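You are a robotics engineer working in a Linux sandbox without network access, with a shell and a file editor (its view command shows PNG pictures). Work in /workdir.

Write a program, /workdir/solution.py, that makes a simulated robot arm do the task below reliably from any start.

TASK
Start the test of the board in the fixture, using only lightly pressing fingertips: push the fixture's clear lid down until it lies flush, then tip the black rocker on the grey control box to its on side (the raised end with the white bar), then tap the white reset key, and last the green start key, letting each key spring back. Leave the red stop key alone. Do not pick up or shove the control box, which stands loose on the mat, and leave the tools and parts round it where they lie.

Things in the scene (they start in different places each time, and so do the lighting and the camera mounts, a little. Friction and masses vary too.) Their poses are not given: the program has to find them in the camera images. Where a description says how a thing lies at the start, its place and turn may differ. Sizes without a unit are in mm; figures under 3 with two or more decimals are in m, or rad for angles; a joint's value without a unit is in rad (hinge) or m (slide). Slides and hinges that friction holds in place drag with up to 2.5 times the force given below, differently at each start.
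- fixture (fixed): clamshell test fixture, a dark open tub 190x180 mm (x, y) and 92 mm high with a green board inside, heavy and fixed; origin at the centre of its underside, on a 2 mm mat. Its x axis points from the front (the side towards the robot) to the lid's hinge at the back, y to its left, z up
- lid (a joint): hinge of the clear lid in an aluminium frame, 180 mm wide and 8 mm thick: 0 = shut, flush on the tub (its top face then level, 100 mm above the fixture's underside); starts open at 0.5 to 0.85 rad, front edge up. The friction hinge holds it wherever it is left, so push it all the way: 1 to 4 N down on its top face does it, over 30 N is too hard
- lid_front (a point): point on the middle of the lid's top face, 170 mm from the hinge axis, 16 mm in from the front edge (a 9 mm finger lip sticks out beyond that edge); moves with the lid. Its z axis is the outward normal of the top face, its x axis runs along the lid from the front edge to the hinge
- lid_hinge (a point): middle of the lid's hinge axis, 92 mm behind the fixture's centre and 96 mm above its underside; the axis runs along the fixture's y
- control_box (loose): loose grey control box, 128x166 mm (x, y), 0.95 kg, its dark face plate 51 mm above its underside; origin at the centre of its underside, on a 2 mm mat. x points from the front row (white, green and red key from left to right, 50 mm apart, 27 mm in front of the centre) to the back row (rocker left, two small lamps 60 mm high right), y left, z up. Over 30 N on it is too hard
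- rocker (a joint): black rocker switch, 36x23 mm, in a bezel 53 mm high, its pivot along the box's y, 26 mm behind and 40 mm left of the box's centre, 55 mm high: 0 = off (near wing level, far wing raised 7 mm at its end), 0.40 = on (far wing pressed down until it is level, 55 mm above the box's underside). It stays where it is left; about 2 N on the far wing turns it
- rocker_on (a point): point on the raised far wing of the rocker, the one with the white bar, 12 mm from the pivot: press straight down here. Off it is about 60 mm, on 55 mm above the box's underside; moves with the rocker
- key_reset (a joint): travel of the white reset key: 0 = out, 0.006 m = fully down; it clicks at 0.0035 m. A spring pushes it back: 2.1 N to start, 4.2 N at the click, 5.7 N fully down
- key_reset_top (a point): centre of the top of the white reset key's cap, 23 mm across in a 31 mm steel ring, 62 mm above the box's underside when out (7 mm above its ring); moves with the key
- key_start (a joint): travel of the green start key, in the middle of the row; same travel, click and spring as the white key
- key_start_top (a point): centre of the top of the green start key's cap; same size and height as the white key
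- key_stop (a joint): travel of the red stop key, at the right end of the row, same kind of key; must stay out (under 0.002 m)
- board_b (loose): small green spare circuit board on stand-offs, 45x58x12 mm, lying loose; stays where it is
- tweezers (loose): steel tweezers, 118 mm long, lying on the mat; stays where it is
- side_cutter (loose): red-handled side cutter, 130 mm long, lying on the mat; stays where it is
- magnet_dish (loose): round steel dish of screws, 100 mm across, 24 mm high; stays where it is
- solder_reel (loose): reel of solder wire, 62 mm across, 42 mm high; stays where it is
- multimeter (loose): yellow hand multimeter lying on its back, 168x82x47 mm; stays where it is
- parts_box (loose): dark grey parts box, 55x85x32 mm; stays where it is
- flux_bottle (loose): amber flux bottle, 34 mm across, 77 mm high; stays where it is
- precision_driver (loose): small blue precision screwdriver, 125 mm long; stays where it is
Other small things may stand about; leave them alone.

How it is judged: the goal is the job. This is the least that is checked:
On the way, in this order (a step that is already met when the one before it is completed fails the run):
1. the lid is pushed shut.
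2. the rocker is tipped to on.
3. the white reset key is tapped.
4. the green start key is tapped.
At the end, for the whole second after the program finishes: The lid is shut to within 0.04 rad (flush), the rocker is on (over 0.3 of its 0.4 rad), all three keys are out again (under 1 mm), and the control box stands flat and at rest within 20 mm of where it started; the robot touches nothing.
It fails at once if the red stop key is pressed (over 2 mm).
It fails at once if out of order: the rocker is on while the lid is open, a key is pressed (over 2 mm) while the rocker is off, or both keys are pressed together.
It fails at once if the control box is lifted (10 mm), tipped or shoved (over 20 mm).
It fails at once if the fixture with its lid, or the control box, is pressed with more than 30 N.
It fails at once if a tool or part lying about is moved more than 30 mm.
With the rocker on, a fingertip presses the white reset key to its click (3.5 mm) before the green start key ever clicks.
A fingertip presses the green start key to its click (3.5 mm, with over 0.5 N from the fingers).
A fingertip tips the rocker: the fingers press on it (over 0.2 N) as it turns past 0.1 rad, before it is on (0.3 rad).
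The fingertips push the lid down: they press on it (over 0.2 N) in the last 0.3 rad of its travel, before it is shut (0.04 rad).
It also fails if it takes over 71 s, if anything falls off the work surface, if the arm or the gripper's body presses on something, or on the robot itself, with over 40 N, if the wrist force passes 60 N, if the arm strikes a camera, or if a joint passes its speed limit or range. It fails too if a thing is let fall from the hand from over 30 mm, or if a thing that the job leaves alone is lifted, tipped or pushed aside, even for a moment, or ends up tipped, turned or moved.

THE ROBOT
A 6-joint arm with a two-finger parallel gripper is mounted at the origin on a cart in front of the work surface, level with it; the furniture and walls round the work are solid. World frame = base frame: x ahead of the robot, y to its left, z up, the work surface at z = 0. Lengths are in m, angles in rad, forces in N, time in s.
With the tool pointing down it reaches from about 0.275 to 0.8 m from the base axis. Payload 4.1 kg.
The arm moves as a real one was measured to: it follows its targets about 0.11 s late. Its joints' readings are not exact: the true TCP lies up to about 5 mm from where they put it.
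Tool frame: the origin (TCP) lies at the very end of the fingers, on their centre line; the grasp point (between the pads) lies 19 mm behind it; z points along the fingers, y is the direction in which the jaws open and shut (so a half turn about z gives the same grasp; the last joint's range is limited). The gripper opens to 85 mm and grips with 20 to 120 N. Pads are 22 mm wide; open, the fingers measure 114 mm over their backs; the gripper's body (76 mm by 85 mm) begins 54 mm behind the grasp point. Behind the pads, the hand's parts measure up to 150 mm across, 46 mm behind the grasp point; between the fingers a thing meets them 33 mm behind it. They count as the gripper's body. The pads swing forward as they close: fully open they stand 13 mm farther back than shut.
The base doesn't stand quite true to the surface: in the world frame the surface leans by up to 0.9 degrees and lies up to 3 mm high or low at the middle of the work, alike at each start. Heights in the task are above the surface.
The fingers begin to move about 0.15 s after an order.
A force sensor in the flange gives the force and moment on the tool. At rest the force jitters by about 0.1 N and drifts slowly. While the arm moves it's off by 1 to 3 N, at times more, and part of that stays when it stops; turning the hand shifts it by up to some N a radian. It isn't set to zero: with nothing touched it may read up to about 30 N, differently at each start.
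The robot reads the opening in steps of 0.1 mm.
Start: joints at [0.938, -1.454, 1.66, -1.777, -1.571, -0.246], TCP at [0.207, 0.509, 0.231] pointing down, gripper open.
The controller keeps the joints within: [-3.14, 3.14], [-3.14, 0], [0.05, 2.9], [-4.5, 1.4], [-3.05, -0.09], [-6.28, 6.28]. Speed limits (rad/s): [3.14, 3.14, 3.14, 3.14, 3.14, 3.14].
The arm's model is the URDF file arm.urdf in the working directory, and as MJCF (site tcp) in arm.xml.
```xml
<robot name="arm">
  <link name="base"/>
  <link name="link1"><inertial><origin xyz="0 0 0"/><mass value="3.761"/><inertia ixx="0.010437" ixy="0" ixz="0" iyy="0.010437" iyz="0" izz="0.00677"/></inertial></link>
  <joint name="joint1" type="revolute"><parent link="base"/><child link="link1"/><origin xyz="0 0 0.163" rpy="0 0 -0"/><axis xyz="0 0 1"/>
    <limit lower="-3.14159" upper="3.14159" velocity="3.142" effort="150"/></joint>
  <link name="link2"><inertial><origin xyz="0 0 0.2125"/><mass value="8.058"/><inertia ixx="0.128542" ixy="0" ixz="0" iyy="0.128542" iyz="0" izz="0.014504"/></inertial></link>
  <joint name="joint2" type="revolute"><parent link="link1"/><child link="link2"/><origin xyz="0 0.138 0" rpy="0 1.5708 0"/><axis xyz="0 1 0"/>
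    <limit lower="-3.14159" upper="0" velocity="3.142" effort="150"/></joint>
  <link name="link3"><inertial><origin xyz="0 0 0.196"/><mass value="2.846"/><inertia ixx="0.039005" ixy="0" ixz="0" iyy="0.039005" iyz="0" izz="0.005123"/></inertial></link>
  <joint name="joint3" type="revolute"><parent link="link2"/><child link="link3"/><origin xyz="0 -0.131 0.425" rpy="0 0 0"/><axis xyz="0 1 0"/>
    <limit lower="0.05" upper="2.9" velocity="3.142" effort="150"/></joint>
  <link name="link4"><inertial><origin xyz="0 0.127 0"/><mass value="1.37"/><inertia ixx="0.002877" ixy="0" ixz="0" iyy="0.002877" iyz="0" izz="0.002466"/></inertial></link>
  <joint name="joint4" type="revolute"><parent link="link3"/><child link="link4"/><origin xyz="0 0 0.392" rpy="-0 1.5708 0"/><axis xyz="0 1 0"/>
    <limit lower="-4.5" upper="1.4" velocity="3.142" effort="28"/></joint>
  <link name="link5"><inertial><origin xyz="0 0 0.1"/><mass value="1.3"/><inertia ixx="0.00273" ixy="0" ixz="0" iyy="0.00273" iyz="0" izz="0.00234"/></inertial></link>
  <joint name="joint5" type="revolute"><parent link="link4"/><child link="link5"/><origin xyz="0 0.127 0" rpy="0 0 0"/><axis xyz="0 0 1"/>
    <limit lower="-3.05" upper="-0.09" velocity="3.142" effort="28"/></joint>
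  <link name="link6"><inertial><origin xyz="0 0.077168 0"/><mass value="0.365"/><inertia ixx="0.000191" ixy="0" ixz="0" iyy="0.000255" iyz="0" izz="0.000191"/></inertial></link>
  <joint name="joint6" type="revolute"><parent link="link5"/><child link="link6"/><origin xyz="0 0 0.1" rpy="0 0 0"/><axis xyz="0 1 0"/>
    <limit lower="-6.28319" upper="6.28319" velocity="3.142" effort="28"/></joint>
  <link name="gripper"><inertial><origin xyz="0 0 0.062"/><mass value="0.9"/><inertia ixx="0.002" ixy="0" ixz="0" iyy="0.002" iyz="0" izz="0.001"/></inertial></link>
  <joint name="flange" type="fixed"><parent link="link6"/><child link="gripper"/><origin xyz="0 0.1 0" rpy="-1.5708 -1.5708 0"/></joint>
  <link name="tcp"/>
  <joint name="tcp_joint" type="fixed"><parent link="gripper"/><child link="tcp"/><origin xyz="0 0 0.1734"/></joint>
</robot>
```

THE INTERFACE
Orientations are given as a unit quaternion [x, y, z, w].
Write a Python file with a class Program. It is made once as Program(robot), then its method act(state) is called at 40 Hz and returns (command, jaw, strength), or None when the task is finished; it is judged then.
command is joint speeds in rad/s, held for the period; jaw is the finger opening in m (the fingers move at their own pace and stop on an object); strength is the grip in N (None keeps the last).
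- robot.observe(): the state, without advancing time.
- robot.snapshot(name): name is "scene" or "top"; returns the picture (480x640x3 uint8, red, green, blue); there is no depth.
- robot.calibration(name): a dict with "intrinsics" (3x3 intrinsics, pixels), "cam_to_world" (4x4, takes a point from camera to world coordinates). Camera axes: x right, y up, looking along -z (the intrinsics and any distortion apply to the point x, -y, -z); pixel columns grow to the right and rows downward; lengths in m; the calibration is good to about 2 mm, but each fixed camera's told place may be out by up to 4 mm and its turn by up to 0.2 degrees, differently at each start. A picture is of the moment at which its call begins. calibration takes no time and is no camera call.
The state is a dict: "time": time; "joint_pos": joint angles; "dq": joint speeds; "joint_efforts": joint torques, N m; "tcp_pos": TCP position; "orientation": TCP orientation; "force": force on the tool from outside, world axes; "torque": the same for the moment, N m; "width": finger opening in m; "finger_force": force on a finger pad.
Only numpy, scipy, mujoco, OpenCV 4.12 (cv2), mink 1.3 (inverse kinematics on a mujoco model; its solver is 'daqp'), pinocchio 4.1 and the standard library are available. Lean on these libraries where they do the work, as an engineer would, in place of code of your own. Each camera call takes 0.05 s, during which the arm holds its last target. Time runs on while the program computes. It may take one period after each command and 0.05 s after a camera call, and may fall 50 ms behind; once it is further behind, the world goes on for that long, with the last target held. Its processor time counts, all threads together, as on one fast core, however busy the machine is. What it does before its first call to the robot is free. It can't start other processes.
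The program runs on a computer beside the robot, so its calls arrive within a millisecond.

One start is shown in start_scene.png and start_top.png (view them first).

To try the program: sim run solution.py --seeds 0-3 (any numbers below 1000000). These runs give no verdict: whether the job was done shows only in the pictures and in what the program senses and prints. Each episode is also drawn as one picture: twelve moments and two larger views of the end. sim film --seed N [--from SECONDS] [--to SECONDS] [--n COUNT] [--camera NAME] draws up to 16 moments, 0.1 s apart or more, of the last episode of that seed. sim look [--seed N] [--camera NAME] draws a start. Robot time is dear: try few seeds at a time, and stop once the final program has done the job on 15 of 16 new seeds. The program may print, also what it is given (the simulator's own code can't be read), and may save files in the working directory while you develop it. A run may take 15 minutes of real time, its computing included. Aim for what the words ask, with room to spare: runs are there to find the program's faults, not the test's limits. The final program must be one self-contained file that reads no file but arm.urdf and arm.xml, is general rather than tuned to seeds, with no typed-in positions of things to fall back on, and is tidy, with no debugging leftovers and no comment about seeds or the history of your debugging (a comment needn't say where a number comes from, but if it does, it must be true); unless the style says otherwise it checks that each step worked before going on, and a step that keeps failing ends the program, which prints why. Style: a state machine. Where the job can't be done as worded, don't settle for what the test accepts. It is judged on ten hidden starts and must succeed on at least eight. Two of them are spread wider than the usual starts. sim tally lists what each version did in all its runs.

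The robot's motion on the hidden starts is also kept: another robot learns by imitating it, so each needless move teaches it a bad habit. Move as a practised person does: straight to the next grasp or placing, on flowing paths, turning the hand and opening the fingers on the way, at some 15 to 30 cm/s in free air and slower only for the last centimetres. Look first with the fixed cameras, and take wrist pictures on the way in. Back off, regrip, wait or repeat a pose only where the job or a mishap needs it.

View /workdir/start_scene.png

View /workdir/start_top.png

```bash
cd /workdir; ls -la; cat arm.xml; sim --help; nproc; python -V
```

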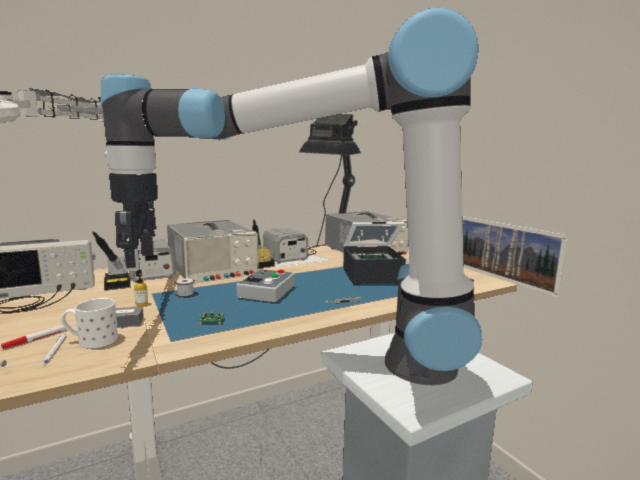

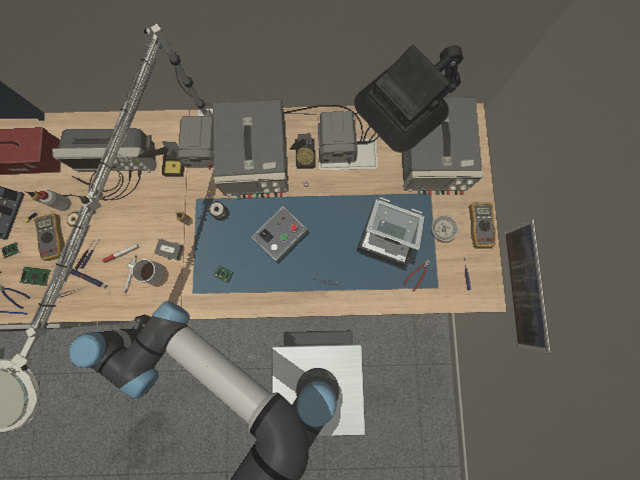

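```text
total 856
drwxr-xr-x  3 agent agent   4096 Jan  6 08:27 .
drwxr-xr-x 23 root  root    4096 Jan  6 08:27 ..
-rw-r--r--  1 agent agent   2853 Jan  1  1970 arm.urdf
-rw-r--r--  1 agent agent   1908 Jan  1  1970 arm.xml
drwxr-xr-x  2 agent agent   4096 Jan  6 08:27 pics
-rw-r--r--  1 agent agent 428177 Jan  1  1970 start_scene.png
-rw-r--r--  1 agent agent 425838 Jan  1  1970 start_top.png
<mujoco model="arm">
  <compiler angle="radian" eulerseq="XYZ"/>
  <worldbody>
    <body name="link1" pos="0 0 0.163" euler="0 0 -0">
      <joint name="joint1" axis="0 0 1" range="-3.14159 3.14159" armature="2.92"/>
      <inertial pos="0 0 0" mass="3.761" fullinertia="0.010437 0.010437 0.00677 0 0 0"/>
      <body name="link2" pos="0 0.138 0" euler="0 1.5708 0">
        <joint name="joint2" axis="0 1 0" range="-3.14159 0" armature="2.92"/>
        <inertial pos="0 0 0.2125" mass="8.058" fullinertia="0.128542 0.128542 0.014504 0 0 0"/>
        <body name="link3" pos="0 -0.131 0.425" euler="0 0 0">
          <joint name="joint3" axis="0 1 0" range="0.05 2.9" armature="2.59"/>
          <inertial pos="0 0 0.196" mass="2.846" fullinertia="0.039005 0.039005 0.005123 0 0 0"/>
          <body name="link4" pos="0 0 0.392" euler="-0 1.5708 0">
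            <joint name="joint4" axis="0 1 0" range="-4.5 1.4" armature="0.302"/>
            <inertial pos="0 0.127 0" mass="1.37" fullinertia="0.002877 0.002877 0.002466 0 0 0"/>
            <body name="link5" pos="0 0.127 0" euler="0 0 0">
              <joint name="joint5" axis="0 0 1" range="-3.05 -0.09" armature="0.297"/>
              <inertial pos="0 0 0.1" mass="1.3" fullinertia="0.00273 0.00273 0.00234 0 0 0"/>
              <body name="link6" pos="0 0 0.1" euler="0 0 0">
                <joint name="joint6" axis="0 1 0" range="-6.28319 6.28319" armature="0.292"/>
                <inertial pos="0 0.077168 0" mass="0.365" fullinertia="0.000191 0.000255 0.000191 0 0 0"/>
                <body name="gripper" pos="0 0.1 0" euler="-1.5708 -1.5708 0">
                  <inertial pos="0 0 0.062" mass="0.9" diaginertia="0.002 0.002 0.001"/>
                  <site name="tcp" pos="0 0 0.1734"/>
                </body>
              </body>
            </body>
          </body>
        </body>
      </body>
    </body>
  </worldbody>
</mujoco>usage: sim [-h] {run,look,film,tally} ...

positional arguments:
  {run,look,film,tally}

options:
  -h, --help            show this help message and exit
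4
Python 3.13.15
```

```bash
cd /workdir; sim run --help; sim look --help; sim film --help; ls pics
cat > probe.py <<'E'
import numpy as np, cv2, pickle, os, time
class Program:
    def __init__(s, robot):
        s.r=robot
        d={}
        for n in ("top","scene"):
            d[n]=robot.snapshot(n); d[n+'_cal']=robot.calibration(n)
        d['state']=robot.observe()
        print(d['top_cal'],d['scene_cal'],d['state'])
        os.makedirs('data',exist_ok=True)
        pickle.dump(d,open('data/%d.pkl'%time.time_ns(),'wb'))
    def act(s,st): return None
E
sim run probe.py --seeds 0; ls data pics
```

```text
usage: sim run [-h] [--seeds SEEDS] [--film] program

positional arguments:
  program

options:
  -h, --help     show this help message and exit
  --seeds SEEDS
  --film
usage: sim look [-h] [--seed SEED] [--camera CAMERA]

options:
  -h, --help       show this help message and exit
  --seed SEED
  --camera CAMERA
usage: sim film [-h] [--seed SEED] [--from START] [--to STOP] [--n N]
                [--camera CAMERA]

options:
  -h, --help       show this help message and exit
  --seed SEED
  --from START
  --to STOP
  --n N
  --camera CAMERA
seed 0: ran (1.4 s)
  peaks (forces smoothed over 0.04 s; joint_speed as a share of its limit): {'wrist_N': 0.03, 'joint_speed': 0.0}
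  printed:
    {'intrinsics': array([[396.6150758 ,   0.        , 320.18071691],
           [  0.        , 396.6150758 , 236.32471334],
           [  0.        ,   0.        ,   1.        ]]), 'cam_to_world': array([[ 4.01753380e-03,  9.85005894e-01, -1.72473908e-01,
             2.92951505e-01],
           [-9.99991488e-01,  3.79515787e-03, -1.61906651e-03,
            -6.21476846e-03],
           [-9.40224339e-04,  1.72478945e-01,  9.85012756e-01,
             1.44511265e+00],
           [ 0.00000000e+00,  0.00000000e+00,  0.00000000e+00,
             1.00000000e+00]])} {'intrinsics': array([[396.1876812 ,   0.        , 318.34642547],
           [  0.        , 396.1876812 , 237.40968689],
           [  0.        ,   0.        ,   1.        ]]), 'cam_to_world': array([[-0.51207658,  0.19525302, -0.83645313, -0.5474903 ],
           [-0.85860426, -0.14357599,  0.4921226 ,  0.57263336],
           [-0.02400617,  0.97018668,  0.24116698,  0.44433249],
           [ 0.        ,  0.        ,  0.        ,  1.        ]])} {'time': 0.1, 'joint_pos': array([ 0.937908, -1.4535  ,  1.659996, -1.777296, -1.5708  , -0.246096]), 'dq': array([-1.34170816e-04, -1.38910318e-04, -6.32631248e-05,  1.80248329e-04,
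            2.44760081e-04,  3.76594970e-04]), 'joint_efforts': array([-4.05079212e-01, -2.78790310e+01, -2.26907474e+01, -2.52208704e+00,
           -2.37038692e-02,  4.04120422e-03]), 'tcp_pos': array([0.20745277, 0.50935754, 0.23130766]), 'orientation': array([8.29825180e-01, 5.58023450e-01, 2.35051666e-06, 1.10511958e-06]), 'force': array([  4.83831713,   9.03886567, -15.2646256 ]), 'torque': array([ 0.22117594, -0.28615387, -0.10130497]), 'finger_force': 0.0, 'width': 0.085386}
1 run
data:
1799224150325340037.pkl

pics:
```

```bash
cd /workdir; sed -i '/print(/d' probe.py; sim run probe.py --seeds 1-15 | grep -c ran; sim look --seed 1; sim look --seed 1 --camera foo; ls pics
cat > dev.py <<'E'
import pickle,glob,cv2,numpy as np
D=[pickle.load(open(f,'rb')) for f in sorted(glob.glob('data/*.pkl'))]
E
python - <<'E'
from dev import *
ims=[cv2.resize(d['top'][160:320,170:490],None,fx=1.5,fy=1.5,interpolation=cv2.INTER_CUBIC) for d in D]
cv2.imwrite('m.png',np.vstack([np.hstack(ims[i:i+4]) for i in range(0,16,4)])[...,::-1])
ims=[cv2.resize(d['scene'][190:350,140:460],None,fx=1.5,fy=1.5,interpolation=cv2.INTER_CUBIC) for d in D]
cv2.imwrite('m2.png',np.vstack([np.hstack(ims[i:i+4]) for i in range(0,16,4)])[...,::-1])
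for d in D: print(d['top_cal']['cam_to_world'][:3,3],d['scene_cal']['cam_to_world'][:3,3],d['top_cal']['intrinsics'][[0,0,1],[0,2,2]])
E
```

View /workdir/m.png

View /workdir/m2.png

```text
15
picture: /workdir/pics/look_1.png
look_1.png
[ 0.29295151 -0.00621477  1.44511265] [-0.5474903   0.57263336  0.44433249] [396.6150758  320.18071691 236.32471334]
[ 0.28001558 -0.02430933  1.46895258] [-0.55138266  0.5706859   0.45495022] [396.6150758  320.18071691 236.32471334]
[ 0.29516489 -0.01765037  1.44215025] [-0.53212825  0.59041863  0.44878698] [396.6150758  320.18071691 236.32471334]
[ 0.29543948 -0.02484378  1.4640975 ] [-0.54242971  0.58189646  0.45899663] [396.6150758  320.18071691 236.32471334]
[ 0.29691323 -0.01914463  1.4395951 ] [-0.53560688  0.59327922  0.46870706] [396.6150758  320.18071691 236.32471334]
[ 0.27107169 -0.01869832  1.46934081] [-0.54151575  0.59902171  0.44644719] [396.6150758  320.18071691 236.32471334]
[ 0.29694056 -0.00765487  1.4383652 ] [-0.56090656  0.57765624  0.44272796] [396.6150758  320.18071691 236.32471334]
[ 0.27972843 -0.03791912  1.46863533] [-0.52991698  0.59873473  0.46983846] [396.6150758  320.18071691 236.32471334]
[ 0.26986218 -0.01125649  1.45927326] [-0.56324409  0.59082486  0.46608504] [396.6150758  320.18071691 236.32471334]
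[ 0.267357   -0.02459088  1.46534034] [-0.5497095   0.60371792  0.44598788] [396.6150758  320.18071691 236.32471334]
[ 0.28356894 -0.02123873  1.47224236] [-0.56063388  0.59197645  0.44397456] [396.6150758  320.18071691 236.32471334]
[ 0.27271007 -0.02003434  1.439533  ] [-0.55954203  0.59575958  0.46700581] [396.6150758  320.18071691 236.32471334]
[ 0.27674574 -0.02669627  1.47173863] [-0.53062427  0.58607251  0.46166641] [396.6150758  320.18071691 236.32471334]
[ 0.2707388  -0.02458949  1.43937813] [-0.54131624  0.58659065  0.44411873] [396.6150758  320.18071691 236.32471334]
[ 0.29458438 -0.03336019  1.44703142] [-0.54203759  0.58909687  0.44751776] [396.6150758  320.18071691 236.32471334]
[ 0.27309429 -0.03392977  1.43805476] [-0.56541417  0.58542566  0.44371632] [396.6150758  320.18071691 236.32471334]
refused: cameras: scene, top
```

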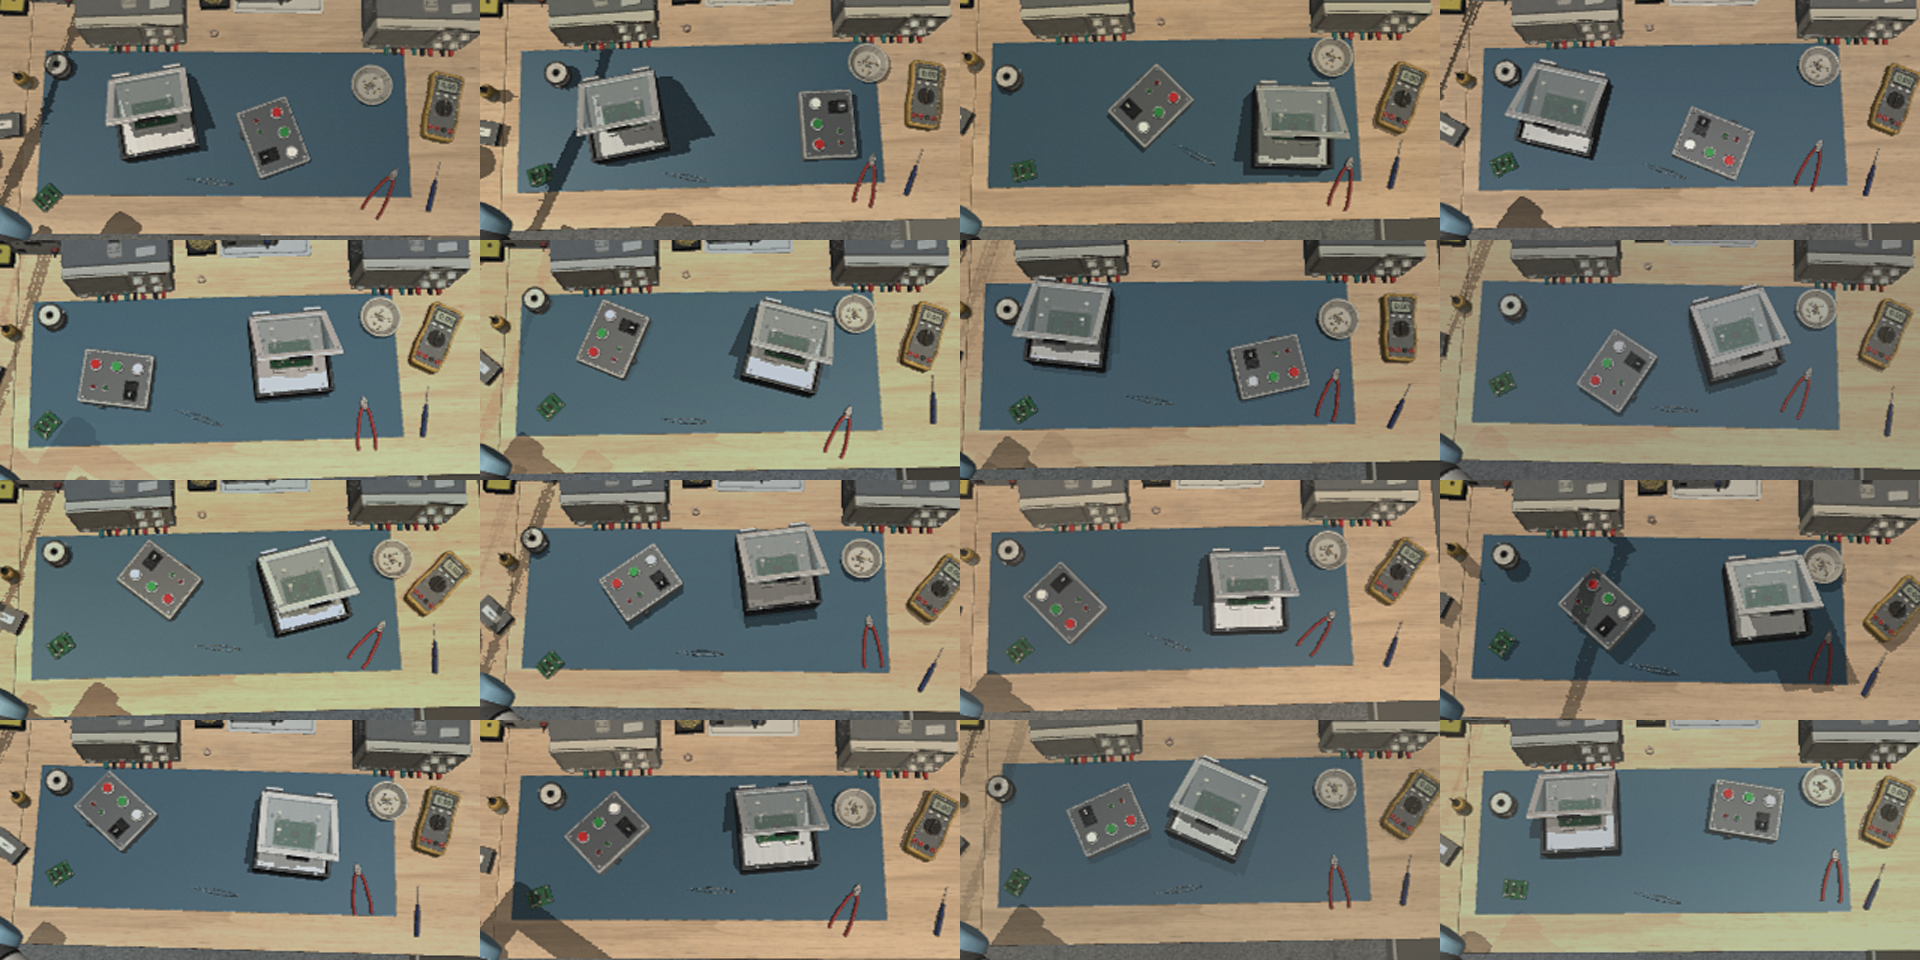

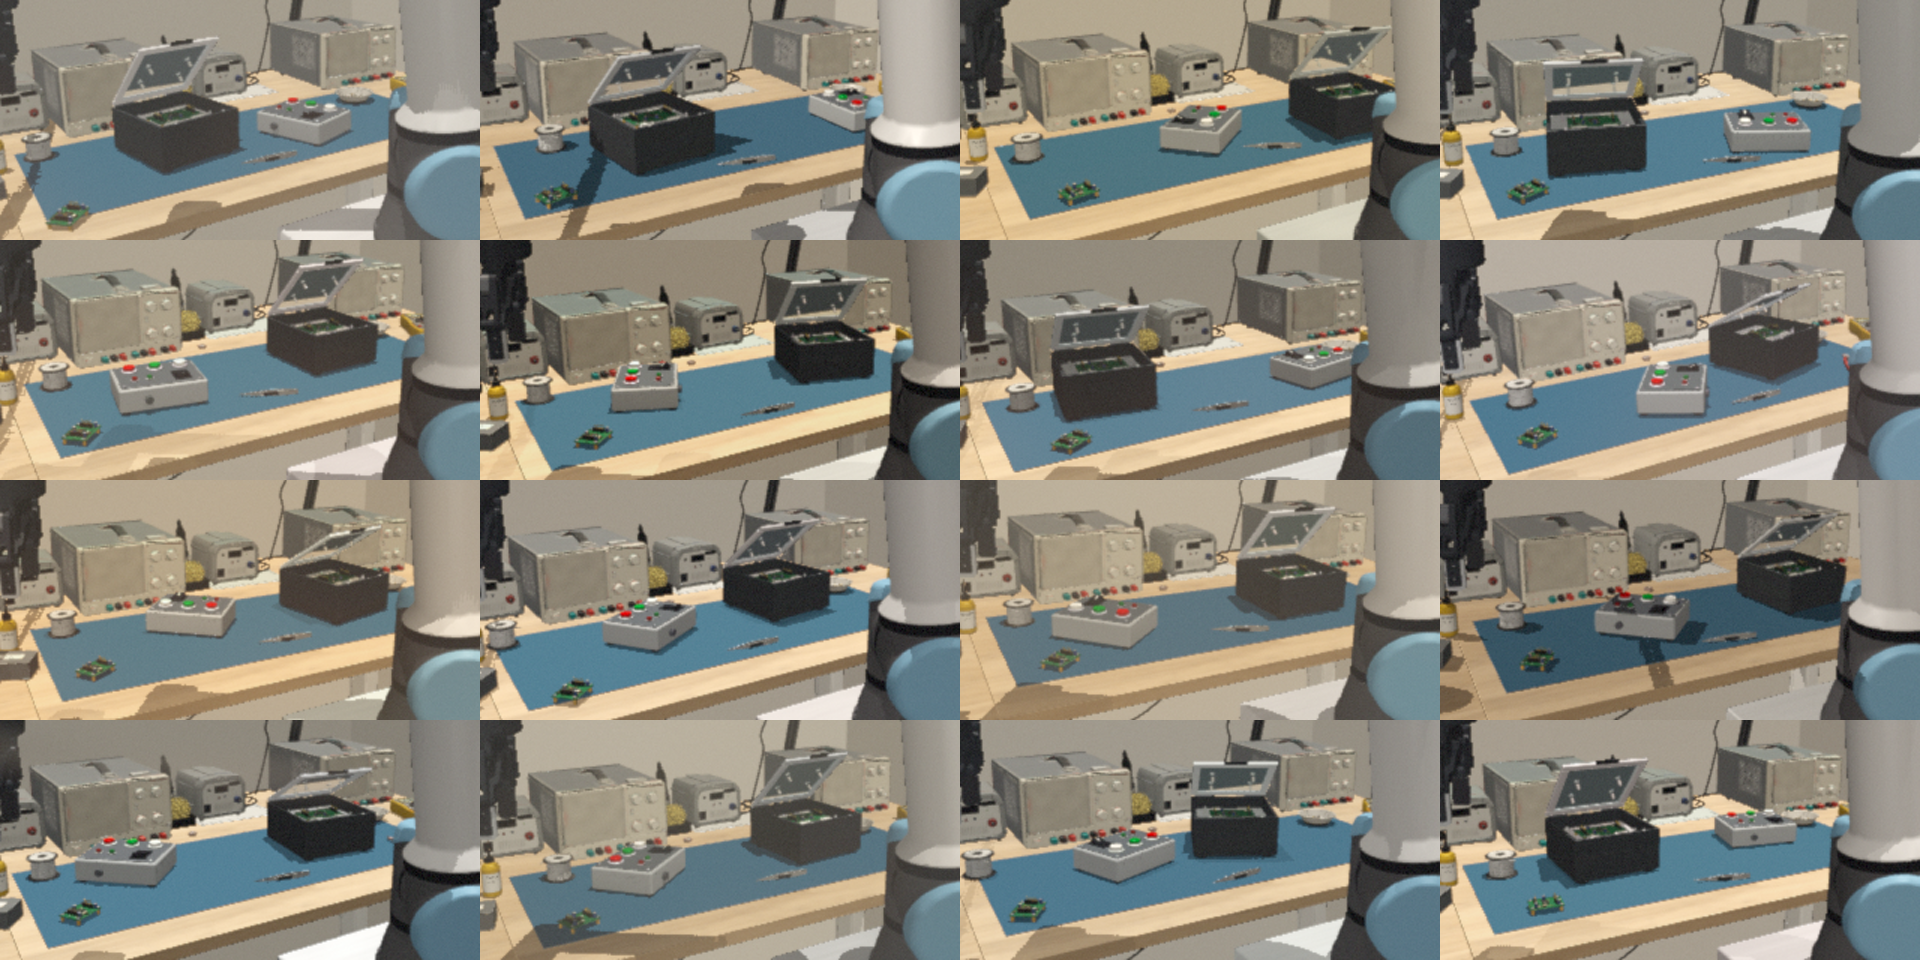

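```bash
cd /workdir; cat >> dev.py <<'E'
def proj(cal,P):
    T=cal['cam_to_world'];K=cal['intrinsics']
    c=(np.asarray(P,float)-T[:3,3])@T[:3,:3]*[1,-1,-1]
    return c[...,:2]/c[...,2:]*[K[0,0],K[1,1]]+K[:2,2]
def ray(cal,uv):
    T=cal['cam_to_world'];K=cal['intrinsics']
    return T[:3,3],T[:3,:3]@[(uv[0]-K[0,2])/K[0,0],-(uv[1]-K[1,2])/K[1,1],-1]
def back(cal,uv,z):
    o,d=ray(cal,uv);return o+d*(z-o[2])/d[2]
def tri(d,a,b):
    o1,d1=ray(d['top_cal'],a);o2,d2=ray(d['scene_cal'],b)
    t=np.linalg.lstsq(np.c_[d1,-d2],o2-o1,rcond=None)[0]
    return o1+t[0]*d1,o2+t[1]*d2
E
python - <<'E'
from dev import *
ims=[cv2.resize(D[i]['top'][180:295,200:450],None,fx=4,fy=4,interpolation=cv2.INTER_CUBIC) for i in (0,2,3,7,11,14)]
cv2.imwrite('m.png',np.vstack([np.hstack(ims[i:i+2]) for i in range(0,6,2)])[...,::-1])
d=D[0]
cv2.imwrite('m2.png',cv2.resize(np.hstack([d['top'],d['scene']]),None,fx=1.5,fy=1.5,interpolation=cv2.INTER_CUBIC)[...,::-1])
E
```

View /workdir/m.png

View /workdir/m2.png

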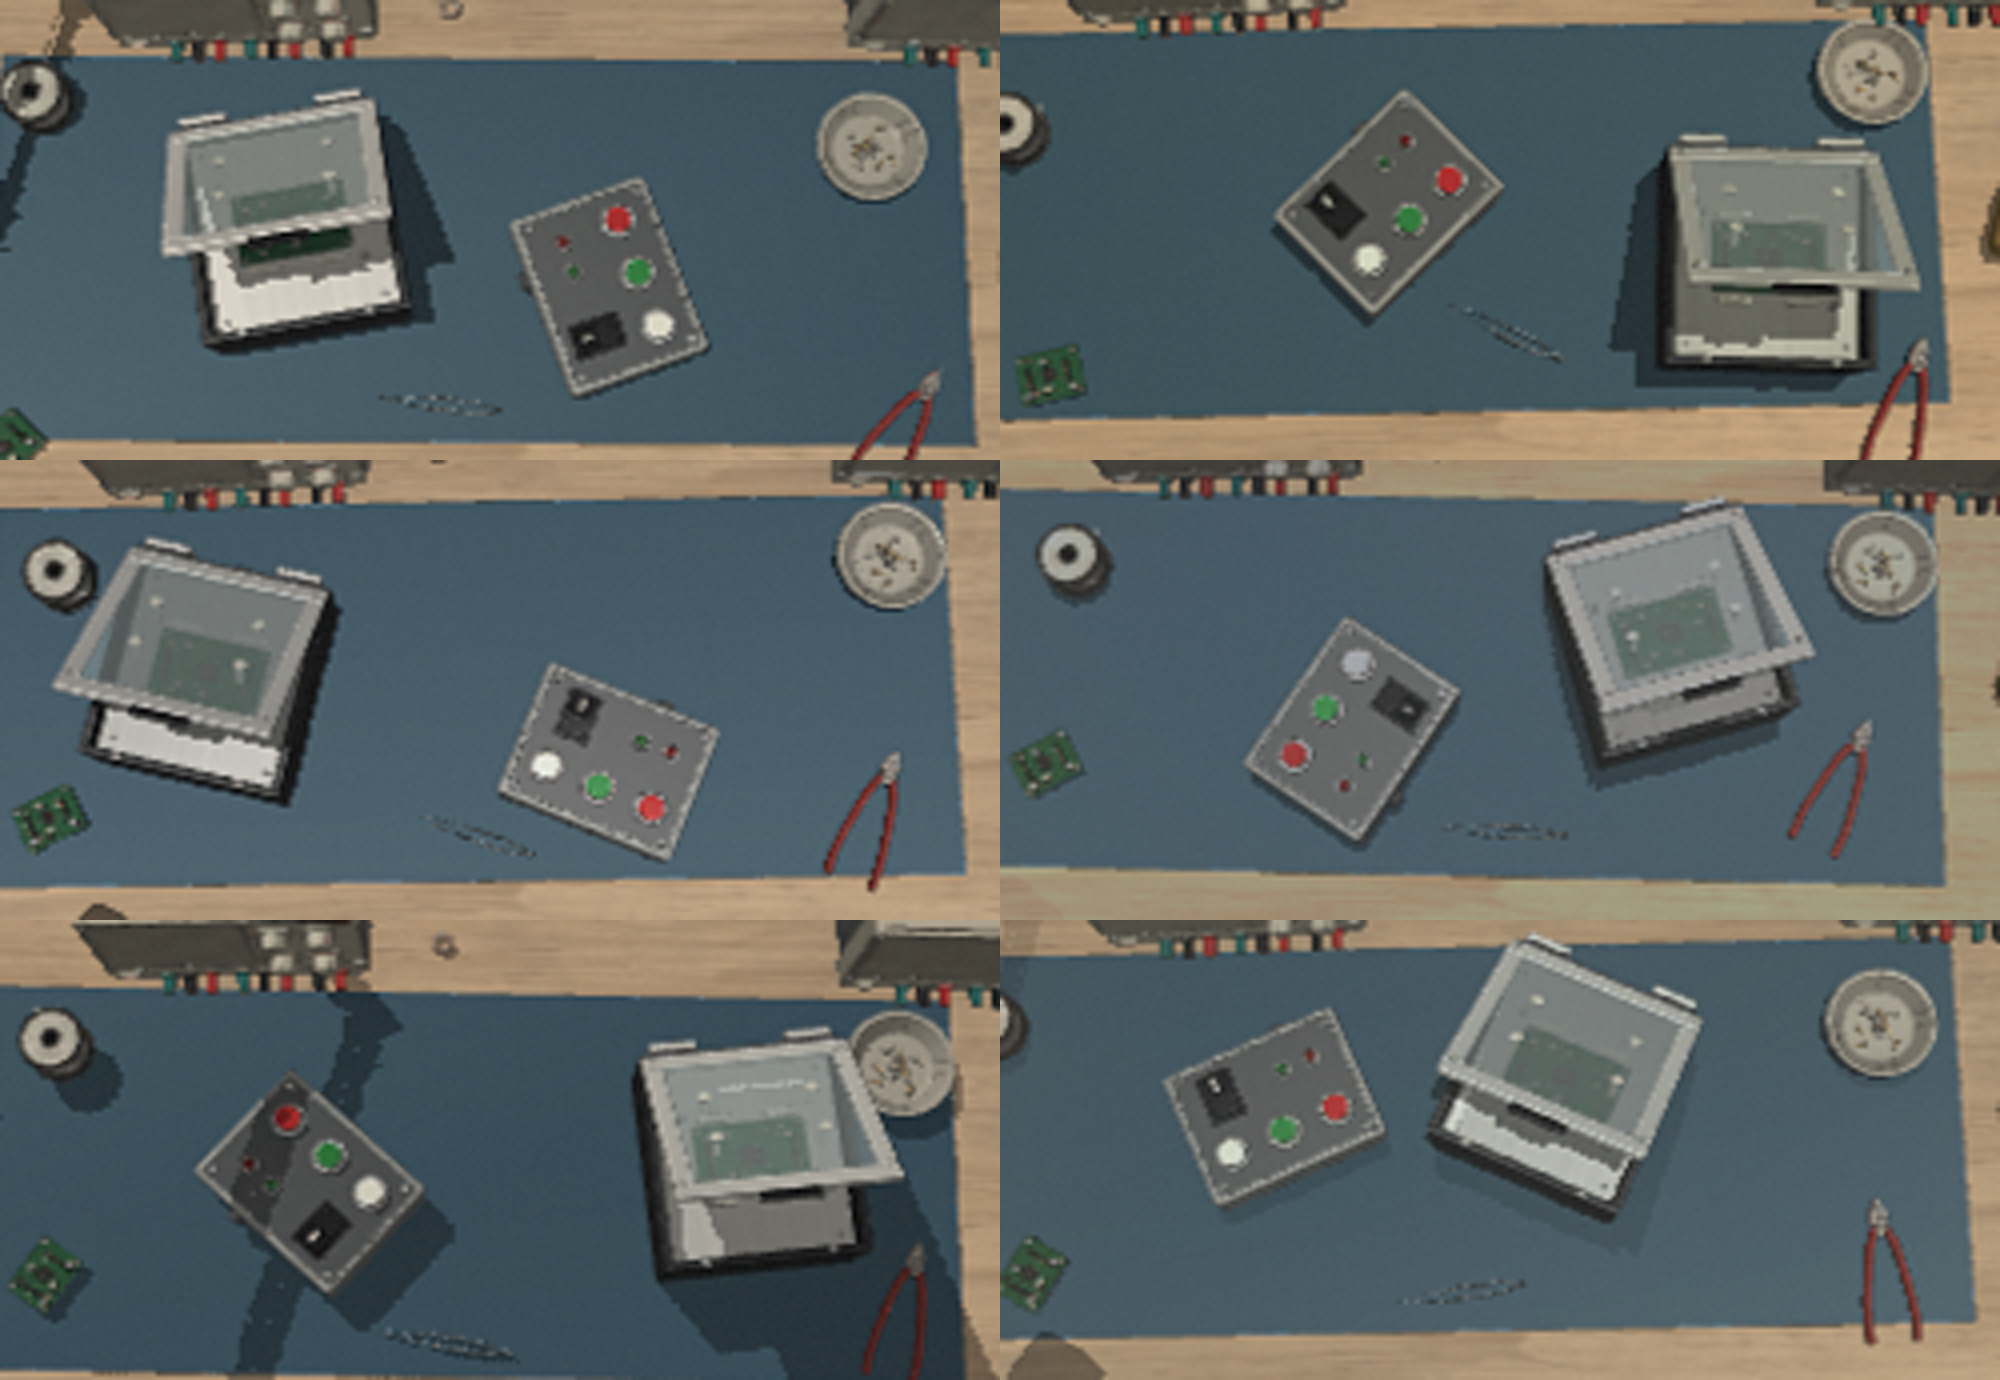

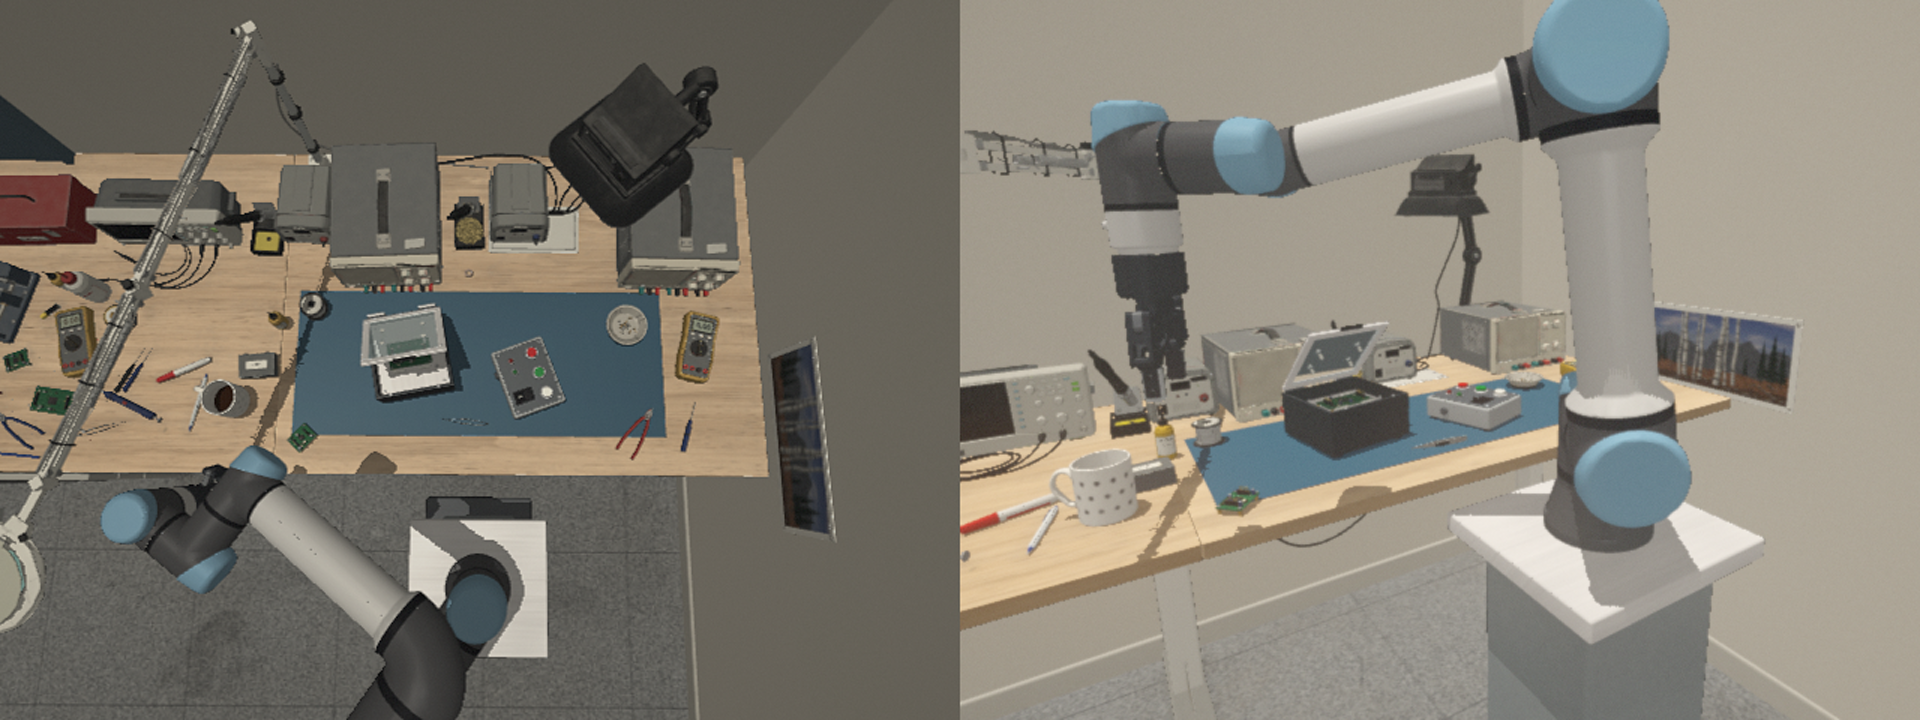

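```bash
cd /workdir; cat > vis.py <<'E'
import cv2
import numpy as np
from scipy import ndimage
MAT = 0.002
KEY_X, KEY_PITCH, KEY_TOP = -0.027, 0.050, MAT + 0.062
HINGE = np.array([0.092, 0.0, MAT + 0.096])

class View:
    def __init__(self, image, calibration):
        self.rgb = image.astype(np.float32)
        self.K = calibration["intrinsics"]
        T = calibration["cam_to_world"]
        self.eye, self.R = T[:3, 3], T[:3, :3] * [1, -1, -1]
    def project(self, points):
        p = (points - self.eye) @ (self.R @ self.K.T)
        return p[..., :2] / p[..., 2:]
    def on_plane(self, pixels, z):
        pixels = np.asarray(pixels, float)
        rays = np.concatenate([pixels, np.ones_like(pixels[..., :1])], -1) @ (self.R @ np.linalg.inv(self.K)).T
        return self.eye + rays * (z - self.eye[2]) / rays[..., 2:]
    def sample(self, layer, points):
        uv = self.project(points).astype(np.float32)
        flat = uv.reshape(-1, uv.shape[-2], 2)
        return cv2.remap(layer, flat, None, cv2.INTER_LINEAR, borderMode=cv2.BORDER_REPLICATE).reshape(uv.shape[:-1])
E
python - <<'E'
from dev import *
d=D[0]
print('lamp',tri(d,(409,150),(291,143)))
for z in (.45,.5,.55,.6): print(z,back(d['top_cal'],(409,150),z),proj(d['scene_cal'],back(d['top_cal'],(409,150),z)),back(d['top_cal'],(90,190),z),proj(d['scene_cal'],back(d['top_cal'],(90,190),z)))
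print(back(d['top_cal'],(260,176),.14),back(d['top_cal'],(450,176),.14))
for d in D:
    print(np.round([back(d['top_cal'],p,0) for p in [(320,240)]],3), d['state']['joint_pos'])
for i in (0,5,11):
  d=D[i];print(d['top'][278,330],d['top'][215,330],d['top'][305,330])
ims=[]
for i in (0,7,11,8):
    f=D[i]['top'][170:310,180:480].astype(np.float32);r,g,b=f.transpose(2,0,1)
    L=[(b-r)/(b+r+20)*400+128,(r-np.maximum(g,b))/(r+20)*400,(g-np.maximum(r,b))/(g+20)*400]
    ims.append(np.hstack(L))
cv2.imwrite('m.png',cv2.resize(np.vstack(ims).clip(0,255).astype(np.uint8),None,fx=2,fy=2))
E
```

View /workdir/m.png

```text
lamp (array([ 0.70587078, -0.24208027,  0.43595061]), array([ 0.77746383, -0.10125416,  0.43232991]))
0.45 [ 0.70012219 -0.23879659  0.45      ] [334.20135293 136.9283475 ] [0.58724891 0.59480254 0.45      ] [ 64.51517103 142.73661826]
0.5 [ 0.67966366 -0.22711038  0.5       ] [334.3815408  122.36812902] [0.57246177 0.56460408 0.5       ] [ 75.69684408 120.41589222]
0.55 [ 0.65920514 -0.21542418  0.55      ] [334.57090358 107.06652595] [0.55767463 0.53440562 0.55      ] [87.11161199 97.62986492]
0.6 [ 0.63874662 -0.20373797  0.6       ] [334.77016031  90.96543369] [0.54288749 0.50420717 0.6       ] [98.76684023 74.3638335 ]
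[0.73089869 0.20335074 0.14      ] [ 0.73331201 -0.44863246  0.14      ]
[[ 0.532 -0.003  0.   ]] [ 0.937908 -1.4535    1.659996 -1.777296 -1.5708   -0.246096]
[[ 0.515 -0.015  0.   ]] [ 0.937896 -1.4535    1.659996 -1.777296 -1.5708   -0.246096]
[[ 0.497 -0.023  0.   ]] [ 0.937896 -1.4535    1.659996 -1.777296 -1.5708   -0.246096]
[[ 0.512 -0.013  0.   ]] [ 0.937896 -1.4535    1.659996 -1.777296 -1.5708   -0.246096]
[[ 0.538 -0.027  0.   ]] [ 0.937908 -1.4535    1.659996 -1.777296 -1.5708   -0.246096]
[[ 0.525 -0.019  0.   ]] [ 0.937896 -1.4535    1.659996 -1.777296 -1.5708   -0.246096]
[[ 0.508 -0.042  0.   ]] [ 0.937896 -1.4535    1.659996 -1.777308 -1.5708   -0.246096]
[[ 0.509 -0.024  0.   ]] [ 0.937896 -1.4535    1.659996 -1.777296 -1.5708   -0.246096]
[[ 0.527 -0.026  0.   ]] [ 0.937896 -1.4535    1.659996 -1.777296 -1.5708   -0.246096]
[[0.525 0.001 0.   ]] [ 0.937908 -1.4535    1.659996 -1.777296 -1.5708   -0.246096]
[[ 0.516 -0.038  0.   ]] [ 0.937896 -1.4535    1.660008 -1.777296 -1.5708   -0.246096]
[[ 0.537 -0.013  0.   ]] [ 0.937896 -1.4535    1.660008 -1.777296 -1.5708   -0.246096]
[[ 0.522 -0.023  0.   ]] [ 0.937896 -1.4535    1.659996 -1.777296 -1.5708   -0.246096]
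[[ 0.537 -0.011  0.   ]] [ 0.937896 -1.4535    1.660008 -1.777308 -1.5708   -0.246096]
[[ 0.502 -0.007  0.   ]] [ 0.937896 -1.4535    1.659996 -1.777308 -1.5708   -0.246096]
[[ 0.52  -0.006  0.   ]] [ 0.937896 -1.4535    1.659996 -1.777296 -1.5708   -0.246096]
[ 69  90 100] [65 86 96] [194 167 133]
[ 83 108 116] [ 75 101 109] [188 189 146]
[55 75 87] [56 77 88] [179 151 121]
```

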